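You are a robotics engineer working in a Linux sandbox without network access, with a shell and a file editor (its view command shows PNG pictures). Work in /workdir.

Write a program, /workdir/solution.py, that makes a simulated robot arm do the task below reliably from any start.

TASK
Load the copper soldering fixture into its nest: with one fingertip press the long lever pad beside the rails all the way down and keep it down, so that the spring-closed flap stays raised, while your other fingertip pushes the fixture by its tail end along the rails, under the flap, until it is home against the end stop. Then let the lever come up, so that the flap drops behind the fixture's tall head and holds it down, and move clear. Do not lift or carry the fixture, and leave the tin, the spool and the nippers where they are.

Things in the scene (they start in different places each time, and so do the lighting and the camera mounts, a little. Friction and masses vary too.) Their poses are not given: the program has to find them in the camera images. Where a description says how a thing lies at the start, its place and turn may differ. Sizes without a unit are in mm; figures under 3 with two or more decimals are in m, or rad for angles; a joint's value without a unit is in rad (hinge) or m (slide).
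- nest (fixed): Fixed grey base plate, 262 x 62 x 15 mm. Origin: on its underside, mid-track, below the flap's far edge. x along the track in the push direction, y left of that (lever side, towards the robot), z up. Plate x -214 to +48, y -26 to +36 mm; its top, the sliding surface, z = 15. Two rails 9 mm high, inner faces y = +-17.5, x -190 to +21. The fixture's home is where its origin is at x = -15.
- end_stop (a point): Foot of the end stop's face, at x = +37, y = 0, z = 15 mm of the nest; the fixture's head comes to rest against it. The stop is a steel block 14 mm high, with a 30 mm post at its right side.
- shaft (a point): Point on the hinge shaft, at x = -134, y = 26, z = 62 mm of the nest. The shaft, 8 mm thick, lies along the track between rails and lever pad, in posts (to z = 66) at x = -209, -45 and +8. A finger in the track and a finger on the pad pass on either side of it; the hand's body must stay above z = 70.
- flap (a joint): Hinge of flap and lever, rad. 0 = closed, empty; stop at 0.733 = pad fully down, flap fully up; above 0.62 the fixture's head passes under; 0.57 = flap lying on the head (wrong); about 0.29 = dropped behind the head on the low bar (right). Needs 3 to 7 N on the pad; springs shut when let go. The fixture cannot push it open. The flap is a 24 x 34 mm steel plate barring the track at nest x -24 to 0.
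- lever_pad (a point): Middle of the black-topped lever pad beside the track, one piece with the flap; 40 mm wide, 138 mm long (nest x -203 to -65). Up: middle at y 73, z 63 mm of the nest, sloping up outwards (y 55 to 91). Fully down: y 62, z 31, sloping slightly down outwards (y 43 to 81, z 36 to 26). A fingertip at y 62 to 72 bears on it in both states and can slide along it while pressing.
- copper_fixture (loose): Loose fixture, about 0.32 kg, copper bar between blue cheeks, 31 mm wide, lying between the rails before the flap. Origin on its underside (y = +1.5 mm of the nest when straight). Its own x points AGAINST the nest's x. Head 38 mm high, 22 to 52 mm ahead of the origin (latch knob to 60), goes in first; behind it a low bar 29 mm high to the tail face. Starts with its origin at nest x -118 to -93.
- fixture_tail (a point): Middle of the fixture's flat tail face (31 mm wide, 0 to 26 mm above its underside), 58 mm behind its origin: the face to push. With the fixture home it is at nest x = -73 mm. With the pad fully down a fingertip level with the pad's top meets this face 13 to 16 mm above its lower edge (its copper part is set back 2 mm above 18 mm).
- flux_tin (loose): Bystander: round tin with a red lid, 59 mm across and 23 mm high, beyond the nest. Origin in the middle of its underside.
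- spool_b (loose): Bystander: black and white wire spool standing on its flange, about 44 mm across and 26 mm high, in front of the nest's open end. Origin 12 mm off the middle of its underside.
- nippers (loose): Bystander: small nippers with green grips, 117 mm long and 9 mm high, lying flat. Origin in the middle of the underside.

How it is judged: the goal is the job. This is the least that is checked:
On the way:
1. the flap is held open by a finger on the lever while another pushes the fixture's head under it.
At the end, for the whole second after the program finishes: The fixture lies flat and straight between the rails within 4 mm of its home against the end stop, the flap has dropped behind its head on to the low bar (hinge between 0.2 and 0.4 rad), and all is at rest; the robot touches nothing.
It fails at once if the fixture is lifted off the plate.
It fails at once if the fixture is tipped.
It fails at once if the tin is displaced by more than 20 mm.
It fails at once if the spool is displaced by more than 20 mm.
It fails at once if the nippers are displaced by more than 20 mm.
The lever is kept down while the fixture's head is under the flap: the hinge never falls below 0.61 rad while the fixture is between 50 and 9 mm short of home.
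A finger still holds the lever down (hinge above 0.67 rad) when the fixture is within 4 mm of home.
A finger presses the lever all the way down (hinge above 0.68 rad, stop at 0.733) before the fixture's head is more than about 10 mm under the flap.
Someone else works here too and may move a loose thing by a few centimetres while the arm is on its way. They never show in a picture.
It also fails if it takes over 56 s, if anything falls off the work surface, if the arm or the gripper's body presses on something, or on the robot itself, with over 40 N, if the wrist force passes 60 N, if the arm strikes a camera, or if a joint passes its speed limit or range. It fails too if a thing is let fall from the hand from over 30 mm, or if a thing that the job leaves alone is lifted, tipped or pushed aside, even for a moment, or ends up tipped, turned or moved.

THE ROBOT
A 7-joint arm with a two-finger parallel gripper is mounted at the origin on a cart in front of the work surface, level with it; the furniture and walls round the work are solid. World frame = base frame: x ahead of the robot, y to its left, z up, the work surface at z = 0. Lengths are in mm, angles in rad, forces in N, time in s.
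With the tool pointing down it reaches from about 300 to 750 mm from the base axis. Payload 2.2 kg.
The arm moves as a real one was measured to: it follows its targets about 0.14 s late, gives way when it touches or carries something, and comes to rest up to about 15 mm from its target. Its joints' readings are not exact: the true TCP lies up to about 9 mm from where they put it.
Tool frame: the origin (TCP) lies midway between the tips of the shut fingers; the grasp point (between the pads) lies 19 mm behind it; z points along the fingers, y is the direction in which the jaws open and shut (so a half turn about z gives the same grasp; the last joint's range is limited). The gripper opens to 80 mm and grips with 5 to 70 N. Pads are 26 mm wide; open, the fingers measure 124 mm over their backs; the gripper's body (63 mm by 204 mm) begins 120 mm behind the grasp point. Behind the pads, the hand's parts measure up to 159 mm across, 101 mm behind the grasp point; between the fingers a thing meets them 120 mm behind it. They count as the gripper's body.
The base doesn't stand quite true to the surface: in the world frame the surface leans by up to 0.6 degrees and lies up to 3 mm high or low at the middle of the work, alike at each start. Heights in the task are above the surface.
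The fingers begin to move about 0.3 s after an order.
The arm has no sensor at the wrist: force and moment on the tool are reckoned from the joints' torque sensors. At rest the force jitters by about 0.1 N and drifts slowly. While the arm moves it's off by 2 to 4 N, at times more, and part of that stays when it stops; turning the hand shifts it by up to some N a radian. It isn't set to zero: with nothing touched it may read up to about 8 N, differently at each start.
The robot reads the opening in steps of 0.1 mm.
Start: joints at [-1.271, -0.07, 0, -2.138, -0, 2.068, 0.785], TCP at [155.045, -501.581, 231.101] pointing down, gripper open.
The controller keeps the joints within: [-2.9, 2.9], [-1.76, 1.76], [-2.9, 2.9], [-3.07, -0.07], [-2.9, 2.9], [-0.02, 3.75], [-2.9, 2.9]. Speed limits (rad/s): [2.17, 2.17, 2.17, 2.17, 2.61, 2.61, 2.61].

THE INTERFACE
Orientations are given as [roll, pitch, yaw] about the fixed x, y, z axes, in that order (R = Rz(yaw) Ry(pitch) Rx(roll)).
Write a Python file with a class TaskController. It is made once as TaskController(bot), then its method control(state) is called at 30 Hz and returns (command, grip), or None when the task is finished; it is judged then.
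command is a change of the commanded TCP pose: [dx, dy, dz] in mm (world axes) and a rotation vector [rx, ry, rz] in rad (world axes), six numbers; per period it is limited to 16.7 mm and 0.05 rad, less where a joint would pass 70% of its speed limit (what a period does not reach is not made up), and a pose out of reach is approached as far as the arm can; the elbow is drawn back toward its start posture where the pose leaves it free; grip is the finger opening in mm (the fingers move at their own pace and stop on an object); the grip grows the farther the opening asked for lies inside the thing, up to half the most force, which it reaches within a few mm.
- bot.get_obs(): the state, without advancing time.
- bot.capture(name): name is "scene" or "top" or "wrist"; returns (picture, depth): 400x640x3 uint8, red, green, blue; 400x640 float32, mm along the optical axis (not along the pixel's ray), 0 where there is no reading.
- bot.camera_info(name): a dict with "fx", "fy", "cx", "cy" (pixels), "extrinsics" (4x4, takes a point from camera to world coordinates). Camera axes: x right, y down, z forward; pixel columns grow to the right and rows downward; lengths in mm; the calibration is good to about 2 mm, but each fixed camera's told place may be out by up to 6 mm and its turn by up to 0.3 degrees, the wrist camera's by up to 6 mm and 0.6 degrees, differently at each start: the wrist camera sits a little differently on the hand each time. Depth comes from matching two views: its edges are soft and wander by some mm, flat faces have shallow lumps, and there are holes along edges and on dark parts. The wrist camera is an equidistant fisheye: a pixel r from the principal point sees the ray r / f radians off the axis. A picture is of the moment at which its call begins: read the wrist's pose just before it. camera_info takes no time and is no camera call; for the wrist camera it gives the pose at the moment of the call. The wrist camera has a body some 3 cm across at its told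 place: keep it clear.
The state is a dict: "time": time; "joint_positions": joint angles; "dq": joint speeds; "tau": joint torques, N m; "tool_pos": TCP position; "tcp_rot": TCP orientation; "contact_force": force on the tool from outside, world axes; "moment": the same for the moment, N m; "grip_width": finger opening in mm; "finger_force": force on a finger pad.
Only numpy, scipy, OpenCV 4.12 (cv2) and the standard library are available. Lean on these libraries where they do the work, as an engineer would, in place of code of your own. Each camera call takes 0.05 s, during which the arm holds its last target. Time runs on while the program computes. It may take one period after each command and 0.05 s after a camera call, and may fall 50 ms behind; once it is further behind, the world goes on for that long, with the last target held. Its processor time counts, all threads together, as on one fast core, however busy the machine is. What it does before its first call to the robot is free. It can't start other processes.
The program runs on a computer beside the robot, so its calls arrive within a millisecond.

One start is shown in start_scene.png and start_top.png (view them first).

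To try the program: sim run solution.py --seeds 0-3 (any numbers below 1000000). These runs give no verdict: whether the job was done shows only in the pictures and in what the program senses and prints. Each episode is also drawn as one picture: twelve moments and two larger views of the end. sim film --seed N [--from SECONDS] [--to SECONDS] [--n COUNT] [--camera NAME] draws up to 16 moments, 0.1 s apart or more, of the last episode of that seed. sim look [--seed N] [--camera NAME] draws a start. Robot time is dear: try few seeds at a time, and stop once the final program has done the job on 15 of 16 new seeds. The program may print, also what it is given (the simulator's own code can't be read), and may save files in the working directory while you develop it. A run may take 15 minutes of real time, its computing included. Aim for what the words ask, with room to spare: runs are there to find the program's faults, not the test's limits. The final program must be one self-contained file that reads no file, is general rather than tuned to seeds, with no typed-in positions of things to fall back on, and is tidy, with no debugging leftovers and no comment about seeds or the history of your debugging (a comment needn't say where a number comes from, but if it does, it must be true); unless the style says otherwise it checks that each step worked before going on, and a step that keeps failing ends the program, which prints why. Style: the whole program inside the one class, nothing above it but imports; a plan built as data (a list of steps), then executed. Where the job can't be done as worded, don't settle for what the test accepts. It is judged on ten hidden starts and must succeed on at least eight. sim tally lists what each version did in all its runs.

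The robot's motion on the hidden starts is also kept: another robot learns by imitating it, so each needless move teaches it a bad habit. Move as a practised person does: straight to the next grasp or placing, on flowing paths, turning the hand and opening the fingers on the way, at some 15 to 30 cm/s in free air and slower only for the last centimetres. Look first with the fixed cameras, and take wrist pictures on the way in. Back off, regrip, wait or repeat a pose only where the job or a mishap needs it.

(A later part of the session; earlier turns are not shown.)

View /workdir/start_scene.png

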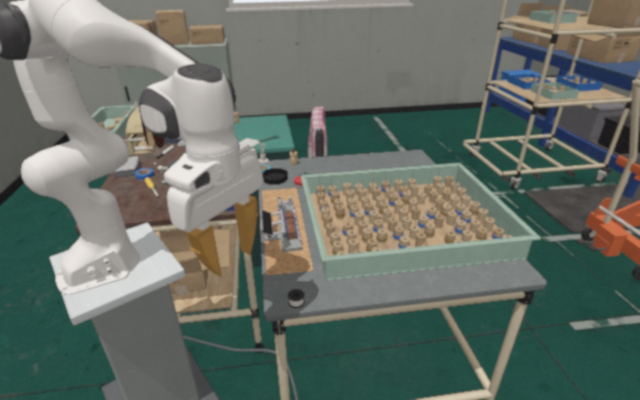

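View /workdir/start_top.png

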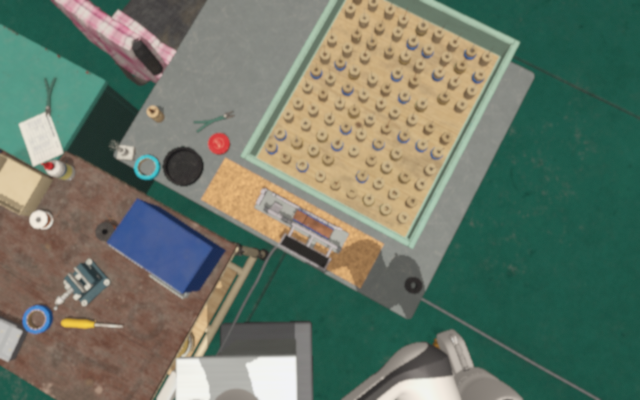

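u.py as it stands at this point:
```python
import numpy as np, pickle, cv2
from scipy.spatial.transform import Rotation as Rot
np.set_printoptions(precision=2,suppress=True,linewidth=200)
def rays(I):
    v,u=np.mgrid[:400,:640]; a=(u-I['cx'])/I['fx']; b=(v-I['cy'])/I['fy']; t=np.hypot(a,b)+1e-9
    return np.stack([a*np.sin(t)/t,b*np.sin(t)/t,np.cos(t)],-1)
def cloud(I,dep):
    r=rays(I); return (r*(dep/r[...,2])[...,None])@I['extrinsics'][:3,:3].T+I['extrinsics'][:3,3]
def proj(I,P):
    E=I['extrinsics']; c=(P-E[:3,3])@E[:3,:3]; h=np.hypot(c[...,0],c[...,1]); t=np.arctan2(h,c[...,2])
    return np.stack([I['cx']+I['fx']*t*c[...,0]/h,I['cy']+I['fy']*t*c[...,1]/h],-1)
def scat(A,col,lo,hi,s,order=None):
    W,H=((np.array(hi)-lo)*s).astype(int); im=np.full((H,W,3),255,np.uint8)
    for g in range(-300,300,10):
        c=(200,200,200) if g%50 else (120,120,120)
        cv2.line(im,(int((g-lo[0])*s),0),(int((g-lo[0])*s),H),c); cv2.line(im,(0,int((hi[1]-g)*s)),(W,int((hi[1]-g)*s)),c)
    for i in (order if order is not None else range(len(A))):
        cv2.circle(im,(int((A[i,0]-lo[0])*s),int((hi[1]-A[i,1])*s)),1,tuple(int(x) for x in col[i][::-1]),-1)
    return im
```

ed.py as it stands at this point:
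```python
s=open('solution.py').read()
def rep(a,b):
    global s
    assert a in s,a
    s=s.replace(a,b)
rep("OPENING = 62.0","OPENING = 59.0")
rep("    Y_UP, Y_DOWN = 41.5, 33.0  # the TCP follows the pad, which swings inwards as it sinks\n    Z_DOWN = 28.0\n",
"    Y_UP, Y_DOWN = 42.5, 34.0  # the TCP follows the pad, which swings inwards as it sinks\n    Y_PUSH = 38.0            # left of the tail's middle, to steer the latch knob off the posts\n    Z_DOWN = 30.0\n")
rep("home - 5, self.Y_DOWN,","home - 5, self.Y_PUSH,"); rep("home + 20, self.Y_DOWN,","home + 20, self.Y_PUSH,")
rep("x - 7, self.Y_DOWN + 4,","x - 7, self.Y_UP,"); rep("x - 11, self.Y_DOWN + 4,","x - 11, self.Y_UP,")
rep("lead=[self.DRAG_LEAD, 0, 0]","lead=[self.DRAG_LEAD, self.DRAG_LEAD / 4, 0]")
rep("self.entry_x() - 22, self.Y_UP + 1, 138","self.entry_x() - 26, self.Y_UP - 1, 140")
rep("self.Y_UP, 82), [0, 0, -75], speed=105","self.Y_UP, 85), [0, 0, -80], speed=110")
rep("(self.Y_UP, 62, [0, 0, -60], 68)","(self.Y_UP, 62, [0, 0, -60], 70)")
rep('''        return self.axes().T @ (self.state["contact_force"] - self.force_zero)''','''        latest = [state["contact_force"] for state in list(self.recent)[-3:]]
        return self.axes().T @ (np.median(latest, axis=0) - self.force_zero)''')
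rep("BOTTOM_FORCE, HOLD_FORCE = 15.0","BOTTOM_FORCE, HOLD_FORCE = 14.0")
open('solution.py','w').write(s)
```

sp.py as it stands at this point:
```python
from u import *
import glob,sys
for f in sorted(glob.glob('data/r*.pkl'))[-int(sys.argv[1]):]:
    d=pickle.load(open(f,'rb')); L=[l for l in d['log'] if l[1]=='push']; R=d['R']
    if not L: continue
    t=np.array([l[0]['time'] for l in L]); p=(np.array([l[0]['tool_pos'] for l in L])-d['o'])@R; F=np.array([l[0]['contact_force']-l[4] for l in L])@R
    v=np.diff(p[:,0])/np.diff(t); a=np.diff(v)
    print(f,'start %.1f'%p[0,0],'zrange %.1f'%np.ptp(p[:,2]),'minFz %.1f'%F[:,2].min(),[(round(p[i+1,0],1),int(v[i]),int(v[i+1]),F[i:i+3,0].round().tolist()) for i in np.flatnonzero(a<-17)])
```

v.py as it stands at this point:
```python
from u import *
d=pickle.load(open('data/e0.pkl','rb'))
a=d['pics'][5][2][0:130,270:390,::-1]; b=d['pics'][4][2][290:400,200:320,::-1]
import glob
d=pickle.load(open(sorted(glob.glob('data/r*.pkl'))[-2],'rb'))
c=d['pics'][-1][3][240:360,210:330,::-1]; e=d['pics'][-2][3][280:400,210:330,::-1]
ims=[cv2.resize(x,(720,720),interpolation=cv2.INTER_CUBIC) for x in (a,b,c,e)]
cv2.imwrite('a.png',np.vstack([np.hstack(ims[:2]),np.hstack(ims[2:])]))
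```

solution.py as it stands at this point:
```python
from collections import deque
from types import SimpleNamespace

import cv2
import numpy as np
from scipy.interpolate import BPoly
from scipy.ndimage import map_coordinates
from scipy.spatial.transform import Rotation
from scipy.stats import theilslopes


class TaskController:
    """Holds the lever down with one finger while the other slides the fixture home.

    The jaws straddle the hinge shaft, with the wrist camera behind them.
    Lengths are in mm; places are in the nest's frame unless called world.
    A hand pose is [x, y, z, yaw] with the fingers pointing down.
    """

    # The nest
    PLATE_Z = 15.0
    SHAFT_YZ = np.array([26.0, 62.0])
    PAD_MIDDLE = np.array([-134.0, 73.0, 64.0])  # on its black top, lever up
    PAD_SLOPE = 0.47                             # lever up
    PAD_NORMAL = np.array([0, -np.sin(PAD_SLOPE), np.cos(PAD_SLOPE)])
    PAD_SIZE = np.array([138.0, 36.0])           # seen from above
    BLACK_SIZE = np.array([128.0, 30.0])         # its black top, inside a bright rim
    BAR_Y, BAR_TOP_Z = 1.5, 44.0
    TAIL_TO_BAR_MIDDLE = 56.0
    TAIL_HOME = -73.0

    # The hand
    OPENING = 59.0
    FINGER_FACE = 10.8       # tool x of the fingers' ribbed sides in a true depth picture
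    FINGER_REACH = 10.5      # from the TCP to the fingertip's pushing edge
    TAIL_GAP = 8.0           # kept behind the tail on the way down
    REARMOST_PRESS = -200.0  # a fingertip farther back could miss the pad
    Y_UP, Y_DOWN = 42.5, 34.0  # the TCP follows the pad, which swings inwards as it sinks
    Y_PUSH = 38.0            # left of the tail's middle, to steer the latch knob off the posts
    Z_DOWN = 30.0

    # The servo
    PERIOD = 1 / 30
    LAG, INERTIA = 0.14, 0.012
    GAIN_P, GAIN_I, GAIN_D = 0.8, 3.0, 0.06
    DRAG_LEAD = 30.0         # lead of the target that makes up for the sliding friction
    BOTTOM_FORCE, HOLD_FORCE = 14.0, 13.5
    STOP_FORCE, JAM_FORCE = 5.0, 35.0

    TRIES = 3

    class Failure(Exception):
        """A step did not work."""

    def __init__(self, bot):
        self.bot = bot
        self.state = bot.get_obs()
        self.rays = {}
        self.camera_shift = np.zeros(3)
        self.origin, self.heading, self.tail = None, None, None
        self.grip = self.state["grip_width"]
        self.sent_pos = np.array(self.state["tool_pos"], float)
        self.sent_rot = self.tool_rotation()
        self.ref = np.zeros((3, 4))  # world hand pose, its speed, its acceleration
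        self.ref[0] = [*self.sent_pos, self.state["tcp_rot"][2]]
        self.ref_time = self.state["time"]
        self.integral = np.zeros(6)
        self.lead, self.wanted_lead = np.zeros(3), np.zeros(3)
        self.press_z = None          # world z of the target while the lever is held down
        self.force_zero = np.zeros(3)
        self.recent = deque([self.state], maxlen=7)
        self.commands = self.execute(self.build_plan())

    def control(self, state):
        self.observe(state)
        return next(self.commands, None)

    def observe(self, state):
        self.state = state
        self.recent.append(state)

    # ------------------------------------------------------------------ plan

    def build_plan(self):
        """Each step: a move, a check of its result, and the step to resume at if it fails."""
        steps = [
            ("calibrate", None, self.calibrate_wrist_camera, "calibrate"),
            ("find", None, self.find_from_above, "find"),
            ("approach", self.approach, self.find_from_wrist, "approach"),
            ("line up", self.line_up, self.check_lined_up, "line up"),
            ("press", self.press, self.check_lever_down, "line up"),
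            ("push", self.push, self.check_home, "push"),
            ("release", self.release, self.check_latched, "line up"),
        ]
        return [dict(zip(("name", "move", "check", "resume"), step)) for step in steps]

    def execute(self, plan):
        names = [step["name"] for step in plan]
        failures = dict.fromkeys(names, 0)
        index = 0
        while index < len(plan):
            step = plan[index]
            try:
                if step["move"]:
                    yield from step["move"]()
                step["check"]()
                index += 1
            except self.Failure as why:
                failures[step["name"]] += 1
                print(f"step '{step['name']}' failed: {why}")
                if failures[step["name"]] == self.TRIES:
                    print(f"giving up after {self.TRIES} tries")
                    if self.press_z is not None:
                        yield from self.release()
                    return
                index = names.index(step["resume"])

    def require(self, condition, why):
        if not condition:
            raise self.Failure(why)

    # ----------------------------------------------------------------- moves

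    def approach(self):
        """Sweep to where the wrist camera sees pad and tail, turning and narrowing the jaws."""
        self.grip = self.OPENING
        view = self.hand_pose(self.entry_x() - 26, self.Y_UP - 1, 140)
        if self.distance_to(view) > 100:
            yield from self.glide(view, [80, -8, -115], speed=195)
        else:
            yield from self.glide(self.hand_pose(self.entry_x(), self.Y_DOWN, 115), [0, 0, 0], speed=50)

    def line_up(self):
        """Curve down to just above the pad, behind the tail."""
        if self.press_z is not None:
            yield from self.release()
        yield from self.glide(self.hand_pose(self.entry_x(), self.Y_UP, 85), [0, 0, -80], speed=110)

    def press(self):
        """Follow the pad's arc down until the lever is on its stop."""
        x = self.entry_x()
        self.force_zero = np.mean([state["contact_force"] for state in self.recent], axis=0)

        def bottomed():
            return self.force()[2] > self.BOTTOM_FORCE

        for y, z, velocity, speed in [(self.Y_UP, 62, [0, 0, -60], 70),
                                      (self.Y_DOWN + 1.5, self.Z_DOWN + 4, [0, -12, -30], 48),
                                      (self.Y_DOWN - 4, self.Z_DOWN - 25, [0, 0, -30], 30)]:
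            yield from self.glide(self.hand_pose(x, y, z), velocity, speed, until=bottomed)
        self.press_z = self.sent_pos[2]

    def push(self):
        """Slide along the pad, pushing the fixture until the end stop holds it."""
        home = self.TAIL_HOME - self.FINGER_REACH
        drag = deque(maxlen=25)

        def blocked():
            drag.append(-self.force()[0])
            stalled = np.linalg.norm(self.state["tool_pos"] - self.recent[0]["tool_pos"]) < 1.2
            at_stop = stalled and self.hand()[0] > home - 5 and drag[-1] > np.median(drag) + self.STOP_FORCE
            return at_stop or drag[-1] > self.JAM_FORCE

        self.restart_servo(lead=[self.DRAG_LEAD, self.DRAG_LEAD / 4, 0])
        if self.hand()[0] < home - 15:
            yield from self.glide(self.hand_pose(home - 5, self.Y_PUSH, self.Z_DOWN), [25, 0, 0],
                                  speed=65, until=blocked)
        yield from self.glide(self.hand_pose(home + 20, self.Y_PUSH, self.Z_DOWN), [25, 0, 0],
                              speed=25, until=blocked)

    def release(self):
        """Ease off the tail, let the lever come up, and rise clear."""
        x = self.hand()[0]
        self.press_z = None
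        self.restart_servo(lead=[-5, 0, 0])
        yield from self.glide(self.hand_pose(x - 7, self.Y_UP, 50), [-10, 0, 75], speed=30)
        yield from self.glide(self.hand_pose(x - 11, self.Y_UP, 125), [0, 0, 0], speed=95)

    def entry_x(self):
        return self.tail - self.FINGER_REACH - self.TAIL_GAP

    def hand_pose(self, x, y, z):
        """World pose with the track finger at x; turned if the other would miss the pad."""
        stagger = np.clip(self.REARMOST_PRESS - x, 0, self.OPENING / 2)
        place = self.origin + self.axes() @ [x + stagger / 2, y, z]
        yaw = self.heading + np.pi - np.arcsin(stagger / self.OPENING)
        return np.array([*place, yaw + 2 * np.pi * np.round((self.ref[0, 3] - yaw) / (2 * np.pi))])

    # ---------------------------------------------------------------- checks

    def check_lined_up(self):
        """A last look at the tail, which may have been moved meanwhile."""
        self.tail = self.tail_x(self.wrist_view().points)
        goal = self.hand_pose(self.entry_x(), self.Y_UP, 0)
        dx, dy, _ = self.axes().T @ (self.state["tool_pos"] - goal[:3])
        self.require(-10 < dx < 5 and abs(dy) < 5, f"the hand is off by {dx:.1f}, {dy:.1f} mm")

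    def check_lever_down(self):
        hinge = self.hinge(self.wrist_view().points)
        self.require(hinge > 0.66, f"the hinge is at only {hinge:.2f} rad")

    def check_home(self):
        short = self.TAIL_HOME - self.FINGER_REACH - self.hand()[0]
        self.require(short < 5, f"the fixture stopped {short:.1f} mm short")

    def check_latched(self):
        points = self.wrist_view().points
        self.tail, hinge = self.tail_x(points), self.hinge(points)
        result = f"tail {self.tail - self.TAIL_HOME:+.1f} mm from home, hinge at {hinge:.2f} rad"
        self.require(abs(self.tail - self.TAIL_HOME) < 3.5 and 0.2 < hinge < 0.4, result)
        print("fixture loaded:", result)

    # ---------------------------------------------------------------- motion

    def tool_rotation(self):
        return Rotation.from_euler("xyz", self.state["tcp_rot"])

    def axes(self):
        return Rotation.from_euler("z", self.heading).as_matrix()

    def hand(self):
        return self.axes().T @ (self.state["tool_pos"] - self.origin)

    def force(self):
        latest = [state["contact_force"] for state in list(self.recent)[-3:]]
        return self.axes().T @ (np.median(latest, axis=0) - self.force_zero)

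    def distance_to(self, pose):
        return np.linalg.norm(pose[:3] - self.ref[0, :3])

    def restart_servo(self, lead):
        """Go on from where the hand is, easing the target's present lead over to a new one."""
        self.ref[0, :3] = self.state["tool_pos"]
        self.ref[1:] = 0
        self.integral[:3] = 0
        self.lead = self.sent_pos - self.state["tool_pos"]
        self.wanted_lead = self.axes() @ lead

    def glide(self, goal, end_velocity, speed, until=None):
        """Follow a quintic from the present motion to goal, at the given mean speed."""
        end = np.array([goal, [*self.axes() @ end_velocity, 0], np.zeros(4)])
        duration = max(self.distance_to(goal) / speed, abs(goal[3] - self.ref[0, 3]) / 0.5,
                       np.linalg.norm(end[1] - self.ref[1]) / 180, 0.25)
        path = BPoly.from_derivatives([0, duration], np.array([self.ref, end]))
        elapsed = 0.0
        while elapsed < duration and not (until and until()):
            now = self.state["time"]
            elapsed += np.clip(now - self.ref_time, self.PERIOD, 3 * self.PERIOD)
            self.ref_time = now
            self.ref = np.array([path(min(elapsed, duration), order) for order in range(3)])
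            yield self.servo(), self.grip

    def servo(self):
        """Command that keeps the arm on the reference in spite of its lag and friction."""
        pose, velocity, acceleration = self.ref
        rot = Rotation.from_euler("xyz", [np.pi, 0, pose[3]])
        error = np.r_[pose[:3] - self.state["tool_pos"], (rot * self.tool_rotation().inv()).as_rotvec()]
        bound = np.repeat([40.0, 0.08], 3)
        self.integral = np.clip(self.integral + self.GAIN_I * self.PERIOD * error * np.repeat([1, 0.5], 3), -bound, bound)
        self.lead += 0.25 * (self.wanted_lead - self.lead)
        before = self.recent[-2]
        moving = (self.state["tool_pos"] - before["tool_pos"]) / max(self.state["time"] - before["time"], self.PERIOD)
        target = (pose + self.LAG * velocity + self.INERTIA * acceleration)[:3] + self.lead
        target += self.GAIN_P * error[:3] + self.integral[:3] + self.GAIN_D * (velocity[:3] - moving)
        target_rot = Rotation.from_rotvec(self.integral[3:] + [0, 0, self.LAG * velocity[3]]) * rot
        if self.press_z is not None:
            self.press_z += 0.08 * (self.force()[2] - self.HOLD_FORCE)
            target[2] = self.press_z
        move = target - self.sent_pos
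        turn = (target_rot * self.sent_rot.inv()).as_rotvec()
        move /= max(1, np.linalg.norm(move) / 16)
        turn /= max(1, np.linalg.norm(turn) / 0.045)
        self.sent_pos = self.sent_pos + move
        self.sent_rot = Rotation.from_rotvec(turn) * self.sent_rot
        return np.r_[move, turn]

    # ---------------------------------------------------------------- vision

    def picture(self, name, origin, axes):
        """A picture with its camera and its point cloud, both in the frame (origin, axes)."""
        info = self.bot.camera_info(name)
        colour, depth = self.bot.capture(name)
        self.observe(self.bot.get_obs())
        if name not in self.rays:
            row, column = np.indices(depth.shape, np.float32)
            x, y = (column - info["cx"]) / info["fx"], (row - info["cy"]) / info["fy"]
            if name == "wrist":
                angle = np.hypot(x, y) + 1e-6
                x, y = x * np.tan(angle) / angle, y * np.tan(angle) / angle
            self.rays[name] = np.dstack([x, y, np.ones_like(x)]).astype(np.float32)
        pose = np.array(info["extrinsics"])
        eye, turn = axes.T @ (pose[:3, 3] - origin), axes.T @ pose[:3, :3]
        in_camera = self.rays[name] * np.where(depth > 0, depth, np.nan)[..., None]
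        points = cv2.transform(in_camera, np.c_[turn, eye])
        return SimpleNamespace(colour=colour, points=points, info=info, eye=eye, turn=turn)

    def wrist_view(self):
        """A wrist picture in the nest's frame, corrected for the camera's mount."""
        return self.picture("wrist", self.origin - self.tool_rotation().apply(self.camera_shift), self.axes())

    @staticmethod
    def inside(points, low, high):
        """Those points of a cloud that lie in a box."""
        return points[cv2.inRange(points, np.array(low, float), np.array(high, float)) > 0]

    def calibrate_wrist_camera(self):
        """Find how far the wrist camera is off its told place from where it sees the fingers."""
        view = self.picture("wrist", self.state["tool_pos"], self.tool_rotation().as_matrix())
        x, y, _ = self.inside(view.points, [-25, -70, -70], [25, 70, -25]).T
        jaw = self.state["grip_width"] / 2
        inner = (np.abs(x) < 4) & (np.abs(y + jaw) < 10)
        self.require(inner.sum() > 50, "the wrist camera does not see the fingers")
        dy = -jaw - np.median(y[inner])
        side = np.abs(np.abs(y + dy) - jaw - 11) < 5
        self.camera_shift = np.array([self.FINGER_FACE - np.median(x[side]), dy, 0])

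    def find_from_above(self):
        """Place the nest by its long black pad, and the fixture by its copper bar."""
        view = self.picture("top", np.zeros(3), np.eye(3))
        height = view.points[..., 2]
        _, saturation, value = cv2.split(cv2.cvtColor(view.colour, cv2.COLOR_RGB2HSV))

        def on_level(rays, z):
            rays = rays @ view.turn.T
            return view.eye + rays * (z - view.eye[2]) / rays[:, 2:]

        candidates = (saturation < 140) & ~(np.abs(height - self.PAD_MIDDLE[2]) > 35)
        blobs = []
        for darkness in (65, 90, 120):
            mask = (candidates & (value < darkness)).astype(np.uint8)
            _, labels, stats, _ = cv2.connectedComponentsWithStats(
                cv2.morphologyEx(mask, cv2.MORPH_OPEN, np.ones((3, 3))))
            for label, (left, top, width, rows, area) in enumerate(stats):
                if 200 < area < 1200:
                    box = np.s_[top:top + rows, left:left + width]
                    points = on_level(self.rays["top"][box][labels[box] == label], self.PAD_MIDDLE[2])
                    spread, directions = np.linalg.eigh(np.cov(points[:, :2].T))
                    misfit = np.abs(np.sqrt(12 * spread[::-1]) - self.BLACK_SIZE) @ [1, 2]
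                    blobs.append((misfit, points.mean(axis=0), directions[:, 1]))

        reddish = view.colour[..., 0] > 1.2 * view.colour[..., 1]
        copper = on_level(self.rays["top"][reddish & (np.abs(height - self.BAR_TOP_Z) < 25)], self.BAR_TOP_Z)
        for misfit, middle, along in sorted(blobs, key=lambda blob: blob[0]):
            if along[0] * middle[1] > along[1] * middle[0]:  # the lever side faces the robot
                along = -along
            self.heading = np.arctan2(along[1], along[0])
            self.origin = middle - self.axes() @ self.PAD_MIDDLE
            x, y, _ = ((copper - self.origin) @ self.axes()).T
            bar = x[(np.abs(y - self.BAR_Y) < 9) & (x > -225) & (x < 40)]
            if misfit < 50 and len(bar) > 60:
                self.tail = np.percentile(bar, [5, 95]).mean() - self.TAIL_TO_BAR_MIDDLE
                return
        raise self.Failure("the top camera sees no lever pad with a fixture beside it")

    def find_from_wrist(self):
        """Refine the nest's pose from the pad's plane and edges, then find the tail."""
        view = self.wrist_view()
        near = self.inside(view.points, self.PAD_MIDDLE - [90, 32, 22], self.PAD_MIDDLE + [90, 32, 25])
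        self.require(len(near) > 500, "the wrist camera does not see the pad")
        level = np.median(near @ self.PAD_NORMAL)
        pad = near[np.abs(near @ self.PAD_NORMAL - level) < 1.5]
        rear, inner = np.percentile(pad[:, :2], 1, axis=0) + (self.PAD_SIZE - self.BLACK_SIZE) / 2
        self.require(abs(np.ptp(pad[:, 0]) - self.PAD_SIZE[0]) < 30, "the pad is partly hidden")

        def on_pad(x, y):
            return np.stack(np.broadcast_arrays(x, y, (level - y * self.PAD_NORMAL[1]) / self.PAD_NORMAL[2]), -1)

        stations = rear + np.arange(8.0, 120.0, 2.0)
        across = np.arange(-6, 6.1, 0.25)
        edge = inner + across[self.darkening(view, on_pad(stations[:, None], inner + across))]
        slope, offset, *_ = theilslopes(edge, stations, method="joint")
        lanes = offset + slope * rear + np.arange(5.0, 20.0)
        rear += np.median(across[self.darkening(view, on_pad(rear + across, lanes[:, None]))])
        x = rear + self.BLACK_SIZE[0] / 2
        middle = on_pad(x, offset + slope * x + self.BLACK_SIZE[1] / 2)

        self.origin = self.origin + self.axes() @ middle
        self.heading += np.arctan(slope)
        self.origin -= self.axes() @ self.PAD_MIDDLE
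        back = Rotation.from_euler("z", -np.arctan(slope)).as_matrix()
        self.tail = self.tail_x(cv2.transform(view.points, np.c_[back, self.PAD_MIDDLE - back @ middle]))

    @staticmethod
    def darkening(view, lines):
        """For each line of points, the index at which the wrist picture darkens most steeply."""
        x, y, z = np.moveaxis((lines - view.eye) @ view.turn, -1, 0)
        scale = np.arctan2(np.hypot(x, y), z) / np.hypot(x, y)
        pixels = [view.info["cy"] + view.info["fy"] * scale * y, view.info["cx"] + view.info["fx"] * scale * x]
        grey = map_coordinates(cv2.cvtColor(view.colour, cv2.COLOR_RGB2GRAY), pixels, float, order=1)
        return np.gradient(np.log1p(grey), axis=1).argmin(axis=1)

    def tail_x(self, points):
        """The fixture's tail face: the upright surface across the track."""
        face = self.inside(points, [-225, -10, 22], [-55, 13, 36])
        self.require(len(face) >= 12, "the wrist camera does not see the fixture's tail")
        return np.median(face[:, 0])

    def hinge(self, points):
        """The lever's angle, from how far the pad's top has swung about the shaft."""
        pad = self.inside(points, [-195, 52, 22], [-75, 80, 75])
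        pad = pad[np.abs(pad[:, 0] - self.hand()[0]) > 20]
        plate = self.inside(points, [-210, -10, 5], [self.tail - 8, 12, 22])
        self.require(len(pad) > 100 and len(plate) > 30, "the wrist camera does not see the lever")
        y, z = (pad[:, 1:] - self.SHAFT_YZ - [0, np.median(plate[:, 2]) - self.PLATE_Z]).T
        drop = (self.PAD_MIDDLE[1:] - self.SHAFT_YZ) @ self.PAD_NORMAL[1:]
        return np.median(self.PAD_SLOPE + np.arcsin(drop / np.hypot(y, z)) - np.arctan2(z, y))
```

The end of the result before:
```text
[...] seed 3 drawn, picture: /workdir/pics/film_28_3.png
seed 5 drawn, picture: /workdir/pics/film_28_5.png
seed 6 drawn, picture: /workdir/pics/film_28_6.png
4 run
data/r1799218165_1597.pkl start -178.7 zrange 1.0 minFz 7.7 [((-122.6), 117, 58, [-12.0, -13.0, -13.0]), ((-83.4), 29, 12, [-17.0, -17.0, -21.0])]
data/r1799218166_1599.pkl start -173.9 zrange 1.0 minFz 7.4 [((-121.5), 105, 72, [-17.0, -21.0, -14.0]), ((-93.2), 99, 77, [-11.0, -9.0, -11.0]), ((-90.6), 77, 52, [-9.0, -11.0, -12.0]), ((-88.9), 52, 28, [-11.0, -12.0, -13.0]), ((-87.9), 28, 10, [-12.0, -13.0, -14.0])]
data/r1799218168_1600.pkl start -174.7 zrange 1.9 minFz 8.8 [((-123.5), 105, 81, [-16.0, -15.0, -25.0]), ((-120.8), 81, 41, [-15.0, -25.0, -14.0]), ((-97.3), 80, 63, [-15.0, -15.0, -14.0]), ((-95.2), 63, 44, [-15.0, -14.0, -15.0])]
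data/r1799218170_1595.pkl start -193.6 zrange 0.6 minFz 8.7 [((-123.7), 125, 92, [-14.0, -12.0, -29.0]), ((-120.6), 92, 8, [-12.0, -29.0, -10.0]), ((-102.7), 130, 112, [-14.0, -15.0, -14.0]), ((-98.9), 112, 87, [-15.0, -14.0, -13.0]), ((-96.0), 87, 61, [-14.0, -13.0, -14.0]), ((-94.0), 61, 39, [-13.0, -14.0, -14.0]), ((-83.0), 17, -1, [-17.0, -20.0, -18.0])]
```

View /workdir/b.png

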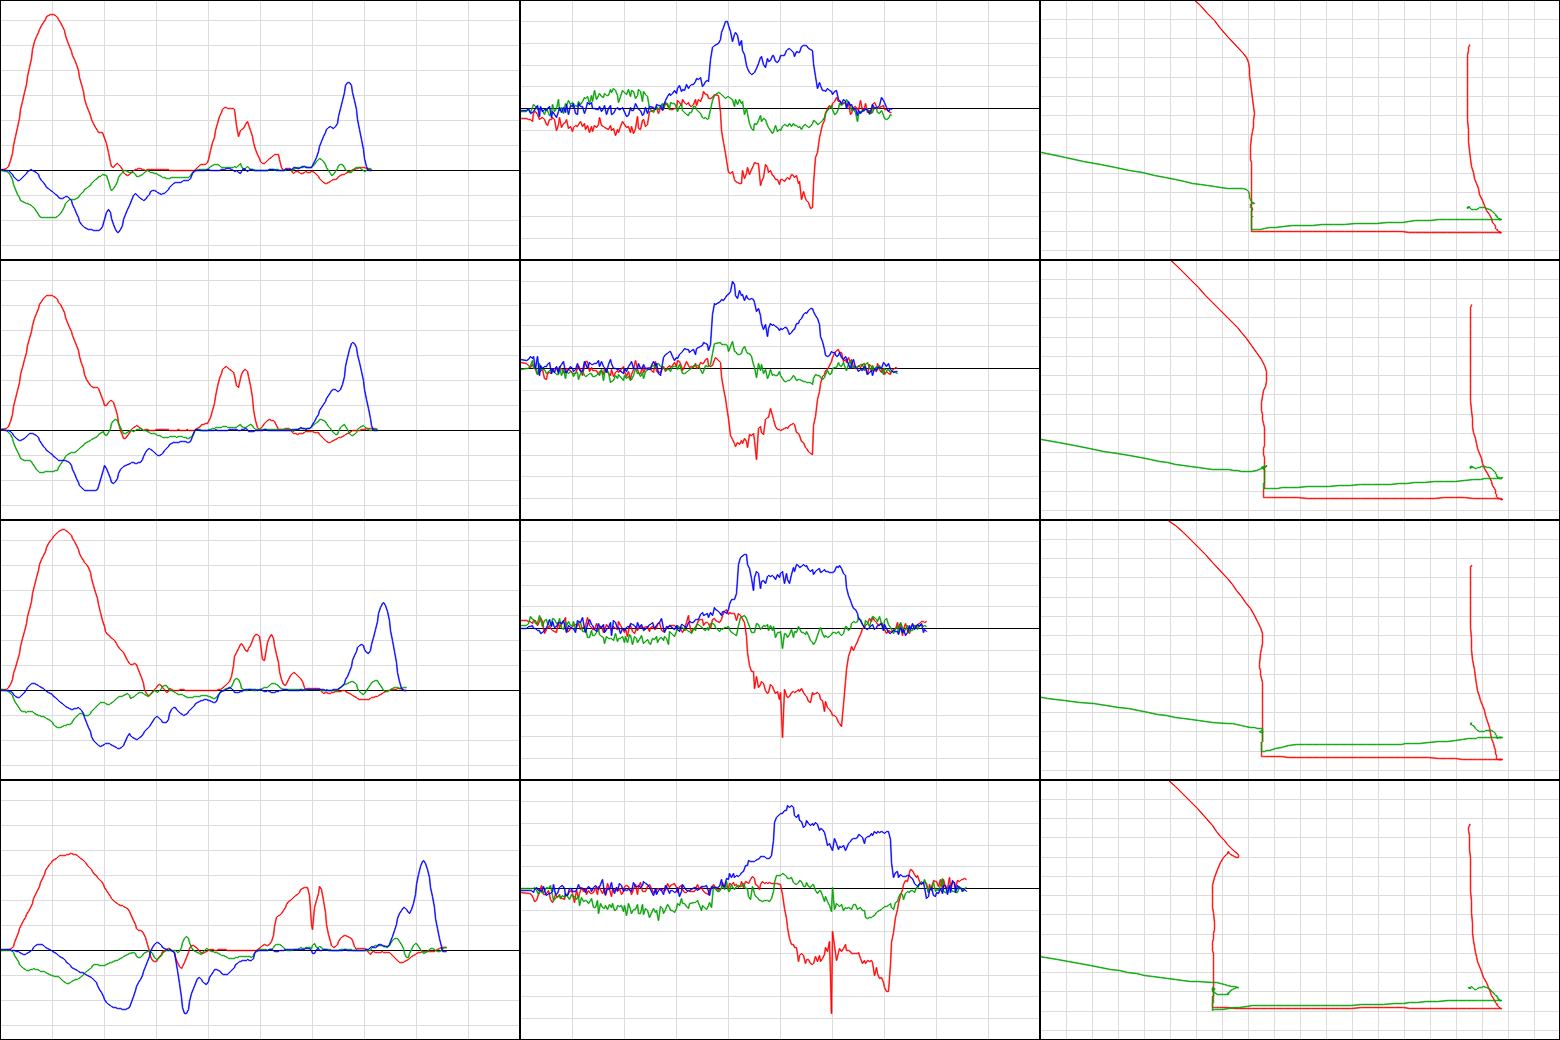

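```bash
cd /workdir; cat > v.py <<'E'
from u import *
import glob
for f in ['data/r1799218170_1595.pkl','data/r1799218168_1600.pkl','data/r1799218014_1403.pkl','data/r1799217940_1332.pkl']:
    d=pickle.load(open(f,'rb')); R=d['R']; print(f)
    for l in d['log']:
        p=(l[0]['tool_pos']-d['o'])@R
        if l[1]=='push' and (-130<p[0]<-112 ): print(p,(l[0]['contact_force']-l[4])@R,l[0]['moment']@R,l[0]['finger_force'],l[0]['grip_width'],np.degrees(l[0]['tcp_rot']))
d=pickle.load(open('data/r1799218170_1595.pkl','rb'))
n,o,I,im,dep=d['pics'][2]
P=(cloud(I,dep)-d['o'])@d['R']; m=(dep>0)&(abs(P[...,0]+134)<100)&(abs(P[...,1]-73)<40)&(abs(P[...,2]-64)<25)
A=P[m]
h=cv2.applyColorMap(np.clip((dep-150),0,255).astype(np.uint8),cv2.COLORMAP_JET); h[dep==0]=0
cv2.imwrite('a.png',np.vstack([np.hstack([cv2.resize(x[150:,190:440],None,fx=2,fy=2) for x in (im[...,::-1],h)]),scat(A[:,:2],im[m],(-234,30),(-34,115),5)]))
E
python3 v.py
```

View /workdir/a.png

```text
data/r1799218170_1595.pkl
[-127.89   33.55   31.8 ] [-14.47  -2.97   9.95] [-1.93  4.78 -0.5 ] 8.371403007222398 59.085 [-179.54   -1.39 -123.78]
[-123.71   33.72   31.89] [-12.38  -4.05  10.31] [-2.52  3.96 -0.38] 7.908573387394426 59.085 [-179.51   -1.33 -123.8 ]
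[-120.62   33.83   31.96] [-28.87  -5.33   9.15] [-2.93 10.01 -1.22] 18.800390577380313 59.085 [-179.49   -1.31 -123.99]
[-120.33   33.9    31.88] [-10.07   0.14   8.66] [-0.85  2.66 -0.  ] 4.4992645058300695 59.085 [-179.49   -1.3  -124.42]
[-117.84   34.4    31.48] [-13.18  -4.95  11.42] [-2.37  4.12 -0.47] 7.925321076691034 59.085 [-179.55   -1.16 -124.38]
[-114.65   34.72   31.35] [-16.65  -3.41  10.35] [-1.95  5.37 -0.54] 9.219572605252324 59.085 [-179.57   -1.1  -124.24]
data/r1799218168_1600.pkl
[-127.02   33.54   26.7 ] [-16.42  -0.95  11.82] [-0.77  4.74  0.06] 8.33567152702642 59.085 [-179.38   -1.33 -121.62]
[-123.51   33.53   26.71] [-14.74  -0.64  12.66] [-0.68  4.47 -0.14] 8.515565910194027 59.085 [-179.34   -1.32 -121.58]
[-120.79   33.63   26.7 ] [-25.26  -4.75  13.09] [-2.03  8.47 -0.8 ] 16.118334500276674 59.085 [-179.35   -1.37 -121.61]
[-119.41   33.79   26.64] [-14.06  -1.11  10.41] [-0.58  3.95 -0.02] 6.872168929171494 59.085 [-179.4    -1.46 -121.69]
[-116.85   34.02   26.5 ] [-15.53  -1.45  12.74] [-0.63  4.5  -0.19] 8.224070704208302 59.085 [-179.41   -1.48 -121.57]
[-113.88   34.14   26.49] [-16.    -2.03  11.34] [-0.92  4.8  -0.23] 8.613096673135914 59.085 [-179.39   -1.49 -121.49]
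data/r1799218014_1403.pkl
[-127.54   32.15   29.38] [-14.22   2.43  12.12] [0.7  4.4  0.38] 8.233167350117583 62.014 [-179.98   -0.56 -124.04]
[-123.94   32.15   29.39] [-14.44   0.88  12.42] [0.75 4.4  0.4 ] 8.274888596206438 62.014 [-179.98   -0.54 -124.03]
[-120.76   32.18   29.41] [-25.96  -1.72  14.48] [-0.22  9.12 -0.15] 17.033721258630976 62.014 [-179.99   -0.55 -124.09]
[-118.84   32.16   29.41] [-13.69   1.56  13.02] [1.02 3.83 0.42] 7.292657811194658 62.014 [ 179.98   -0.56 -124.23]
[-116.16   32.2    29.34] [-14.6    0.19  14.39] [1.11 4.33 0.37] 8.141873044899057 62.014 [ 179.97   -0.55 -124.17]
[-113.1    32.22   29.32] [-16.29   2.02  13.84] [0.88 4.64 0.45] 8.667724321057904 62.014 [ 179.97   -0.54 -124.1 ]
data/r1799217940_1332.pkl
[-128.4    30.17   29.63] [-16.19   0.85  17.11] [0.71 5.57 0.03] 10.652113937685499 61.105 [ 180.     -0.93 -119.62]
[-124.86   30.18   29.63] [-18.79   0.42  17.84] [0.64 5.8  0.1 ] 10.861101023037918 61.105 [-179.98   -0.92 -119.59]
[-121.92   30.21   29.65] [-26.53  -0.41  17.76] [ 0.34  8.3  -0.2 ] 15.540145077975467 61.105 [-179.97   -0.89 -119.6 ]
[-120.45   30.28   29.64] [-17.93   1.49  17.52] [1.08 4.98 0.3 ] 8.811838080364396 61.105 [-179.96   -0.86 -119.79]
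[-118.31   30.55   29.54] [-18.57   0.95  16.96] [0.64 5.34 0.11] 9.957297676010057 61.105 [-179.99   -0.76 -119.79]
[-116.01   30.64   29.55] [-18.49   0.34  16.23] [0.55 5.65 0.05] 10.442179306555772 61.105 [-179.99   -0.7  -119.78]
[-113.41   30.63   29.56] [-19.33  -0.57  17.64] [0.53 6.01 0.11] 10.841766476951307 61.105 [-179.98   -0.65 -119.77]
```

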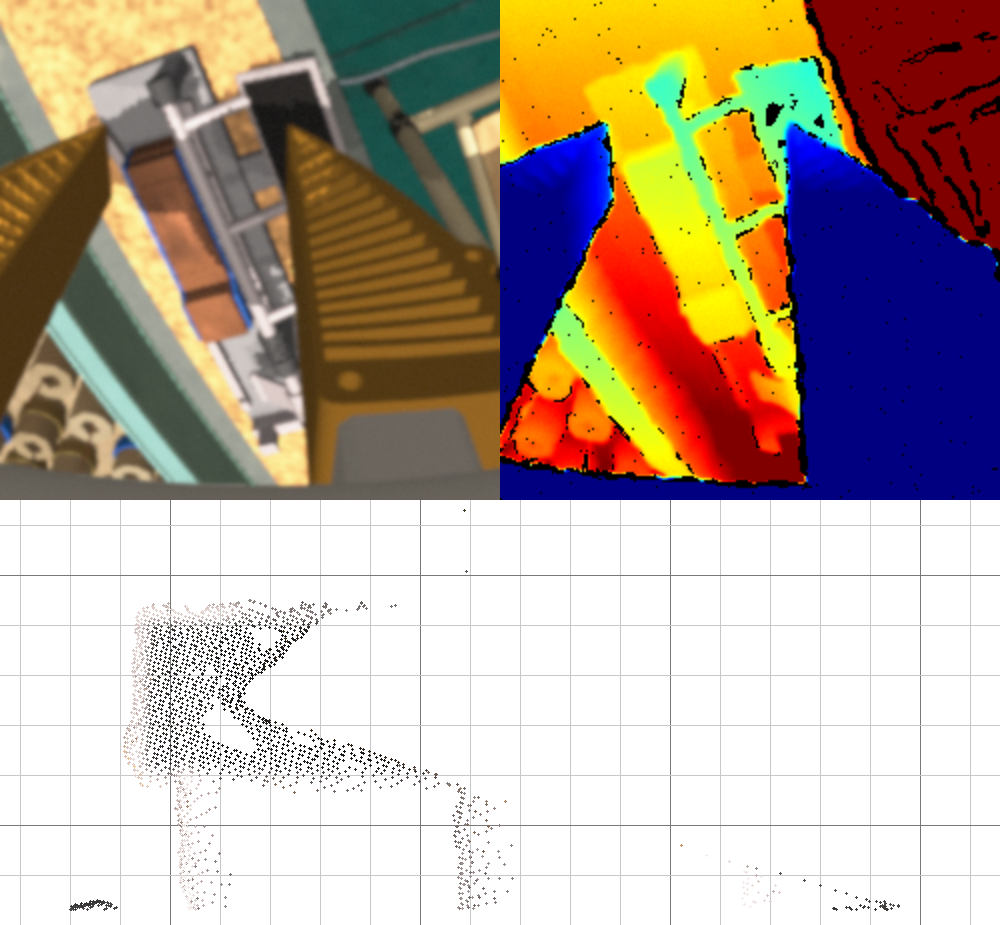

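```bash
cd /workdir; cat > ed.py <<'E'
s=open('solution.py').read()
def rep(a,b):
    global s
    assert a in s,a
    s=s.replace(a,b)
i=s.index("    def hand_pose"); j=s.index("    # ---------------------------------------------------------------- checks")
s=s[:i]+'''    def entry_pose(self, y, z):
        """The track finger behind the tail; the hand turned if the other would miss the pad."""
        stagger = np.clip(self.REARMOST_PRESS - self.entry_x(), 0, self.OPENING / 2)
        return self.hand_pose(self.entry_x() + stagger / 2, y, z, -np.arcsin(stagger / self.OPENING))

    def hand_pose(self, x, y, z, turn=0.0):
        """World pose with the TCP at this place and the jaws across the track."""
        yaw = self.heading + np.pi + turn
        yaw += 2 * np.pi * np.round((self.ref[0, 3] - yaw) / (2 * np.pi))
        return np.array([*self.origin + self.axes() @ [x, y, z], yaw])

'''+s[j:]
rep("self.hand_pose(self.entry_x(), self.Y_UP, 85)","self.entry_pose(self.Y_UP, 85)")
rep("self.hand_pose(self.entry_x(), self.Y_UP, 0)","self.entry_pose(self.Y_UP, 0)")
rep("        x = self.entry_x()\n","")
rep("self.hand_pose(x, y, z), velocity","self.entry_pose(y, z), velocity")
open('solution.py','w').write(s)
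E
python3 ed.py; bash mkdev.sh; cp dev.py dev2.py; cat >> dev2.py <<'E'
Dev=TaskController
class TaskController(Dev):
    def line_up(s):
        yield from s.glide(s.hand_pose(45,25,85),[0,0,0],150); s.wrist_view()
        yield from s.glide(s.hand_pose(105,35,85),[0,0,0],100); s.wrist_view()
        yield from s.glide(s.hand_pose(s.entry_x(),40,120),[0,0,0],180)
        yield from super().line_up()
    def servo(s):
        if s.phase=='push' and -150<s.hand()[0]<-105:
            s.k=getattr(s,'k',0)+1
            if s.k%2==0: s.wrist_view()
        return super().servo()
E
sim run dev2.py --seeds 5; python3 sp.py 1 | sed 's/np.float64//g'; cat > v.py <<'E'
from u import *
import glob
d=pickle.load(open(sorted(glob.glob('data/r*.pkl'))[-1],'rb'))
rows=[]
for n,o,I,im,dep in d['pics'][3:5]:
    org=d['o']-Rot.from_euler('xyz',o['tcp_rot']).apply(d['shift'])
    P=(cloud(I,dep)-org)@d['R']; m=(dep>0)&(abs(P[...,0]+20)<70)&(abs(P[...,1]-5)<40)&(P[...,2]<70)
    A=P[m]; q=proj(I,org+d['R']@[-15,5,30]).astype(int)
    c=cv2.applyColorMap(np.clip((A[:,2]-10)*4.5,0,255).astype(np.uint8)[:,None],cv2.COLORMAP_JET)[:,0,::-1]
    rows.append(np.hstack([cv2.resize(im[max(0,q[1]-80):q[1]+80,q[0]-60:q[0]+60,::-1],(600,800),interpolation=cv2.INTER_CUBIC),np.vstack([scat(A[:,:2],x,(-90,-35),(50,45),5,np.argsort(A[:,2])) for x in(im[m],c)])]))
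cv2.imwrite('a.png',np.vstack(rows))
ims=[]
for n,o,I,im,dep in d['pics'][6:-1]:
    org=d['o']-Rot.from_euler('xyz',o['tcp_rot']).apply(d['shift'])
    X,Y=np.meshgrid(np.arange(-190,30,.25),np.arange(35,-25,-.25))
    q=proj(I,org+np.dstack([X,Y,X*0+44])@d['R'].T).astype(np.float32)
    r=cv2.remap(im[...,::-1].copy(),q[...,0],q[...,1],cv2.INTER_CUBIC)
    for y in(-13,13): cv2.line(r,(0,(35-y)*4),(880,(35-y)*4),(0,255,0))
    cv2.putText(r,str(((o['tool_pos']-d['o'])@d['R']).round(1)),(5,20),0,.6,(255,255,255),2); ims.append(r)
if len(ims)%2: ims.append(r*0)
cv2.imwrite('b.png',np.vstack([np.hstack(ims[i:i+2]) for i in range(0,len(ims),2)]))
E
python3 v.py
```

View /workdir/a.png

View /workdir/b.png

```text
seed 5: ran (12.63 s)
  peaks (forces smoothed over 0.04 s; joint_speed as a share of its limit): {'wrist_N': 31.19, 'joint_speed': 0.58}
  printed:
    [-6.03 -0.79  0.  ]
    0.10 find o [ 538.37 -158.41    0.  ] hd 56.26 tail -174.7 hand [-498.23  128.2   231.27] F [-1.1   0.09 -0.48]
    1.88 approach o [ 539.33 -165.64    1.5 ] hd 55.64 tail -173.4 hand [-203.77   43.95  127.95] F [-0.17 -3.6  -1.52]
    6.43 line up o [ 539.33 -165.64    1.5 ] hd 55.64 tail -174.7 hand [-191.97   47.03   79.82] F [ 0.64 -3.96 -0.08]
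       hinge 0.751
    7.75 press o [ 539.33 -165.64    1.5 ] hd 55.64 tail -174.7 hand [-193.21   33.28   30.03] F [-0.24  4.28 14.92]
    9.75 push o [ 539.33 -165.64    1.5 ] hd 55.64 tail -174.7 hand [-81.6   37.77  30.38] F [-19.4   -2.44  13.07]
       hinge 0.274
    fixture loaded: tail +1.0 mm from home, hinge at 0.27 rad
    11.33 release o [ 539.33 -165.64    1.5 ] hd 55.64 tail -72.0 hand [-93.6   42.22 126.75] F [ 0.24 -1.48 -0.85]
    log 1799218279_1728
seed 5 drawn, picture: /workdir/pics/film_29_5.png
1 run
data/r1799218279_1728.pkl start -193.2 zrange 1.1 minFz 8.0 [((-144.5), 145, 122, [-18.0, -18.0, -17.0]), ((-134.3), 122, 88, [-18.0, -17.0, -17.0]), ((-98.8), 122, 105, [-14.0, -13.0, -13.0]), ((-89.8), 75, 58, [-11.0, -10.0, -10.0]), ((-87.8), 58, 40, [-10.0, -10.0, -11.0]), ((-86.5), 40, 19, [-10.0, -11.0, -12.0]), ((-81.8), 16, -2, [-16.0, -21.0, -18.0])]
```

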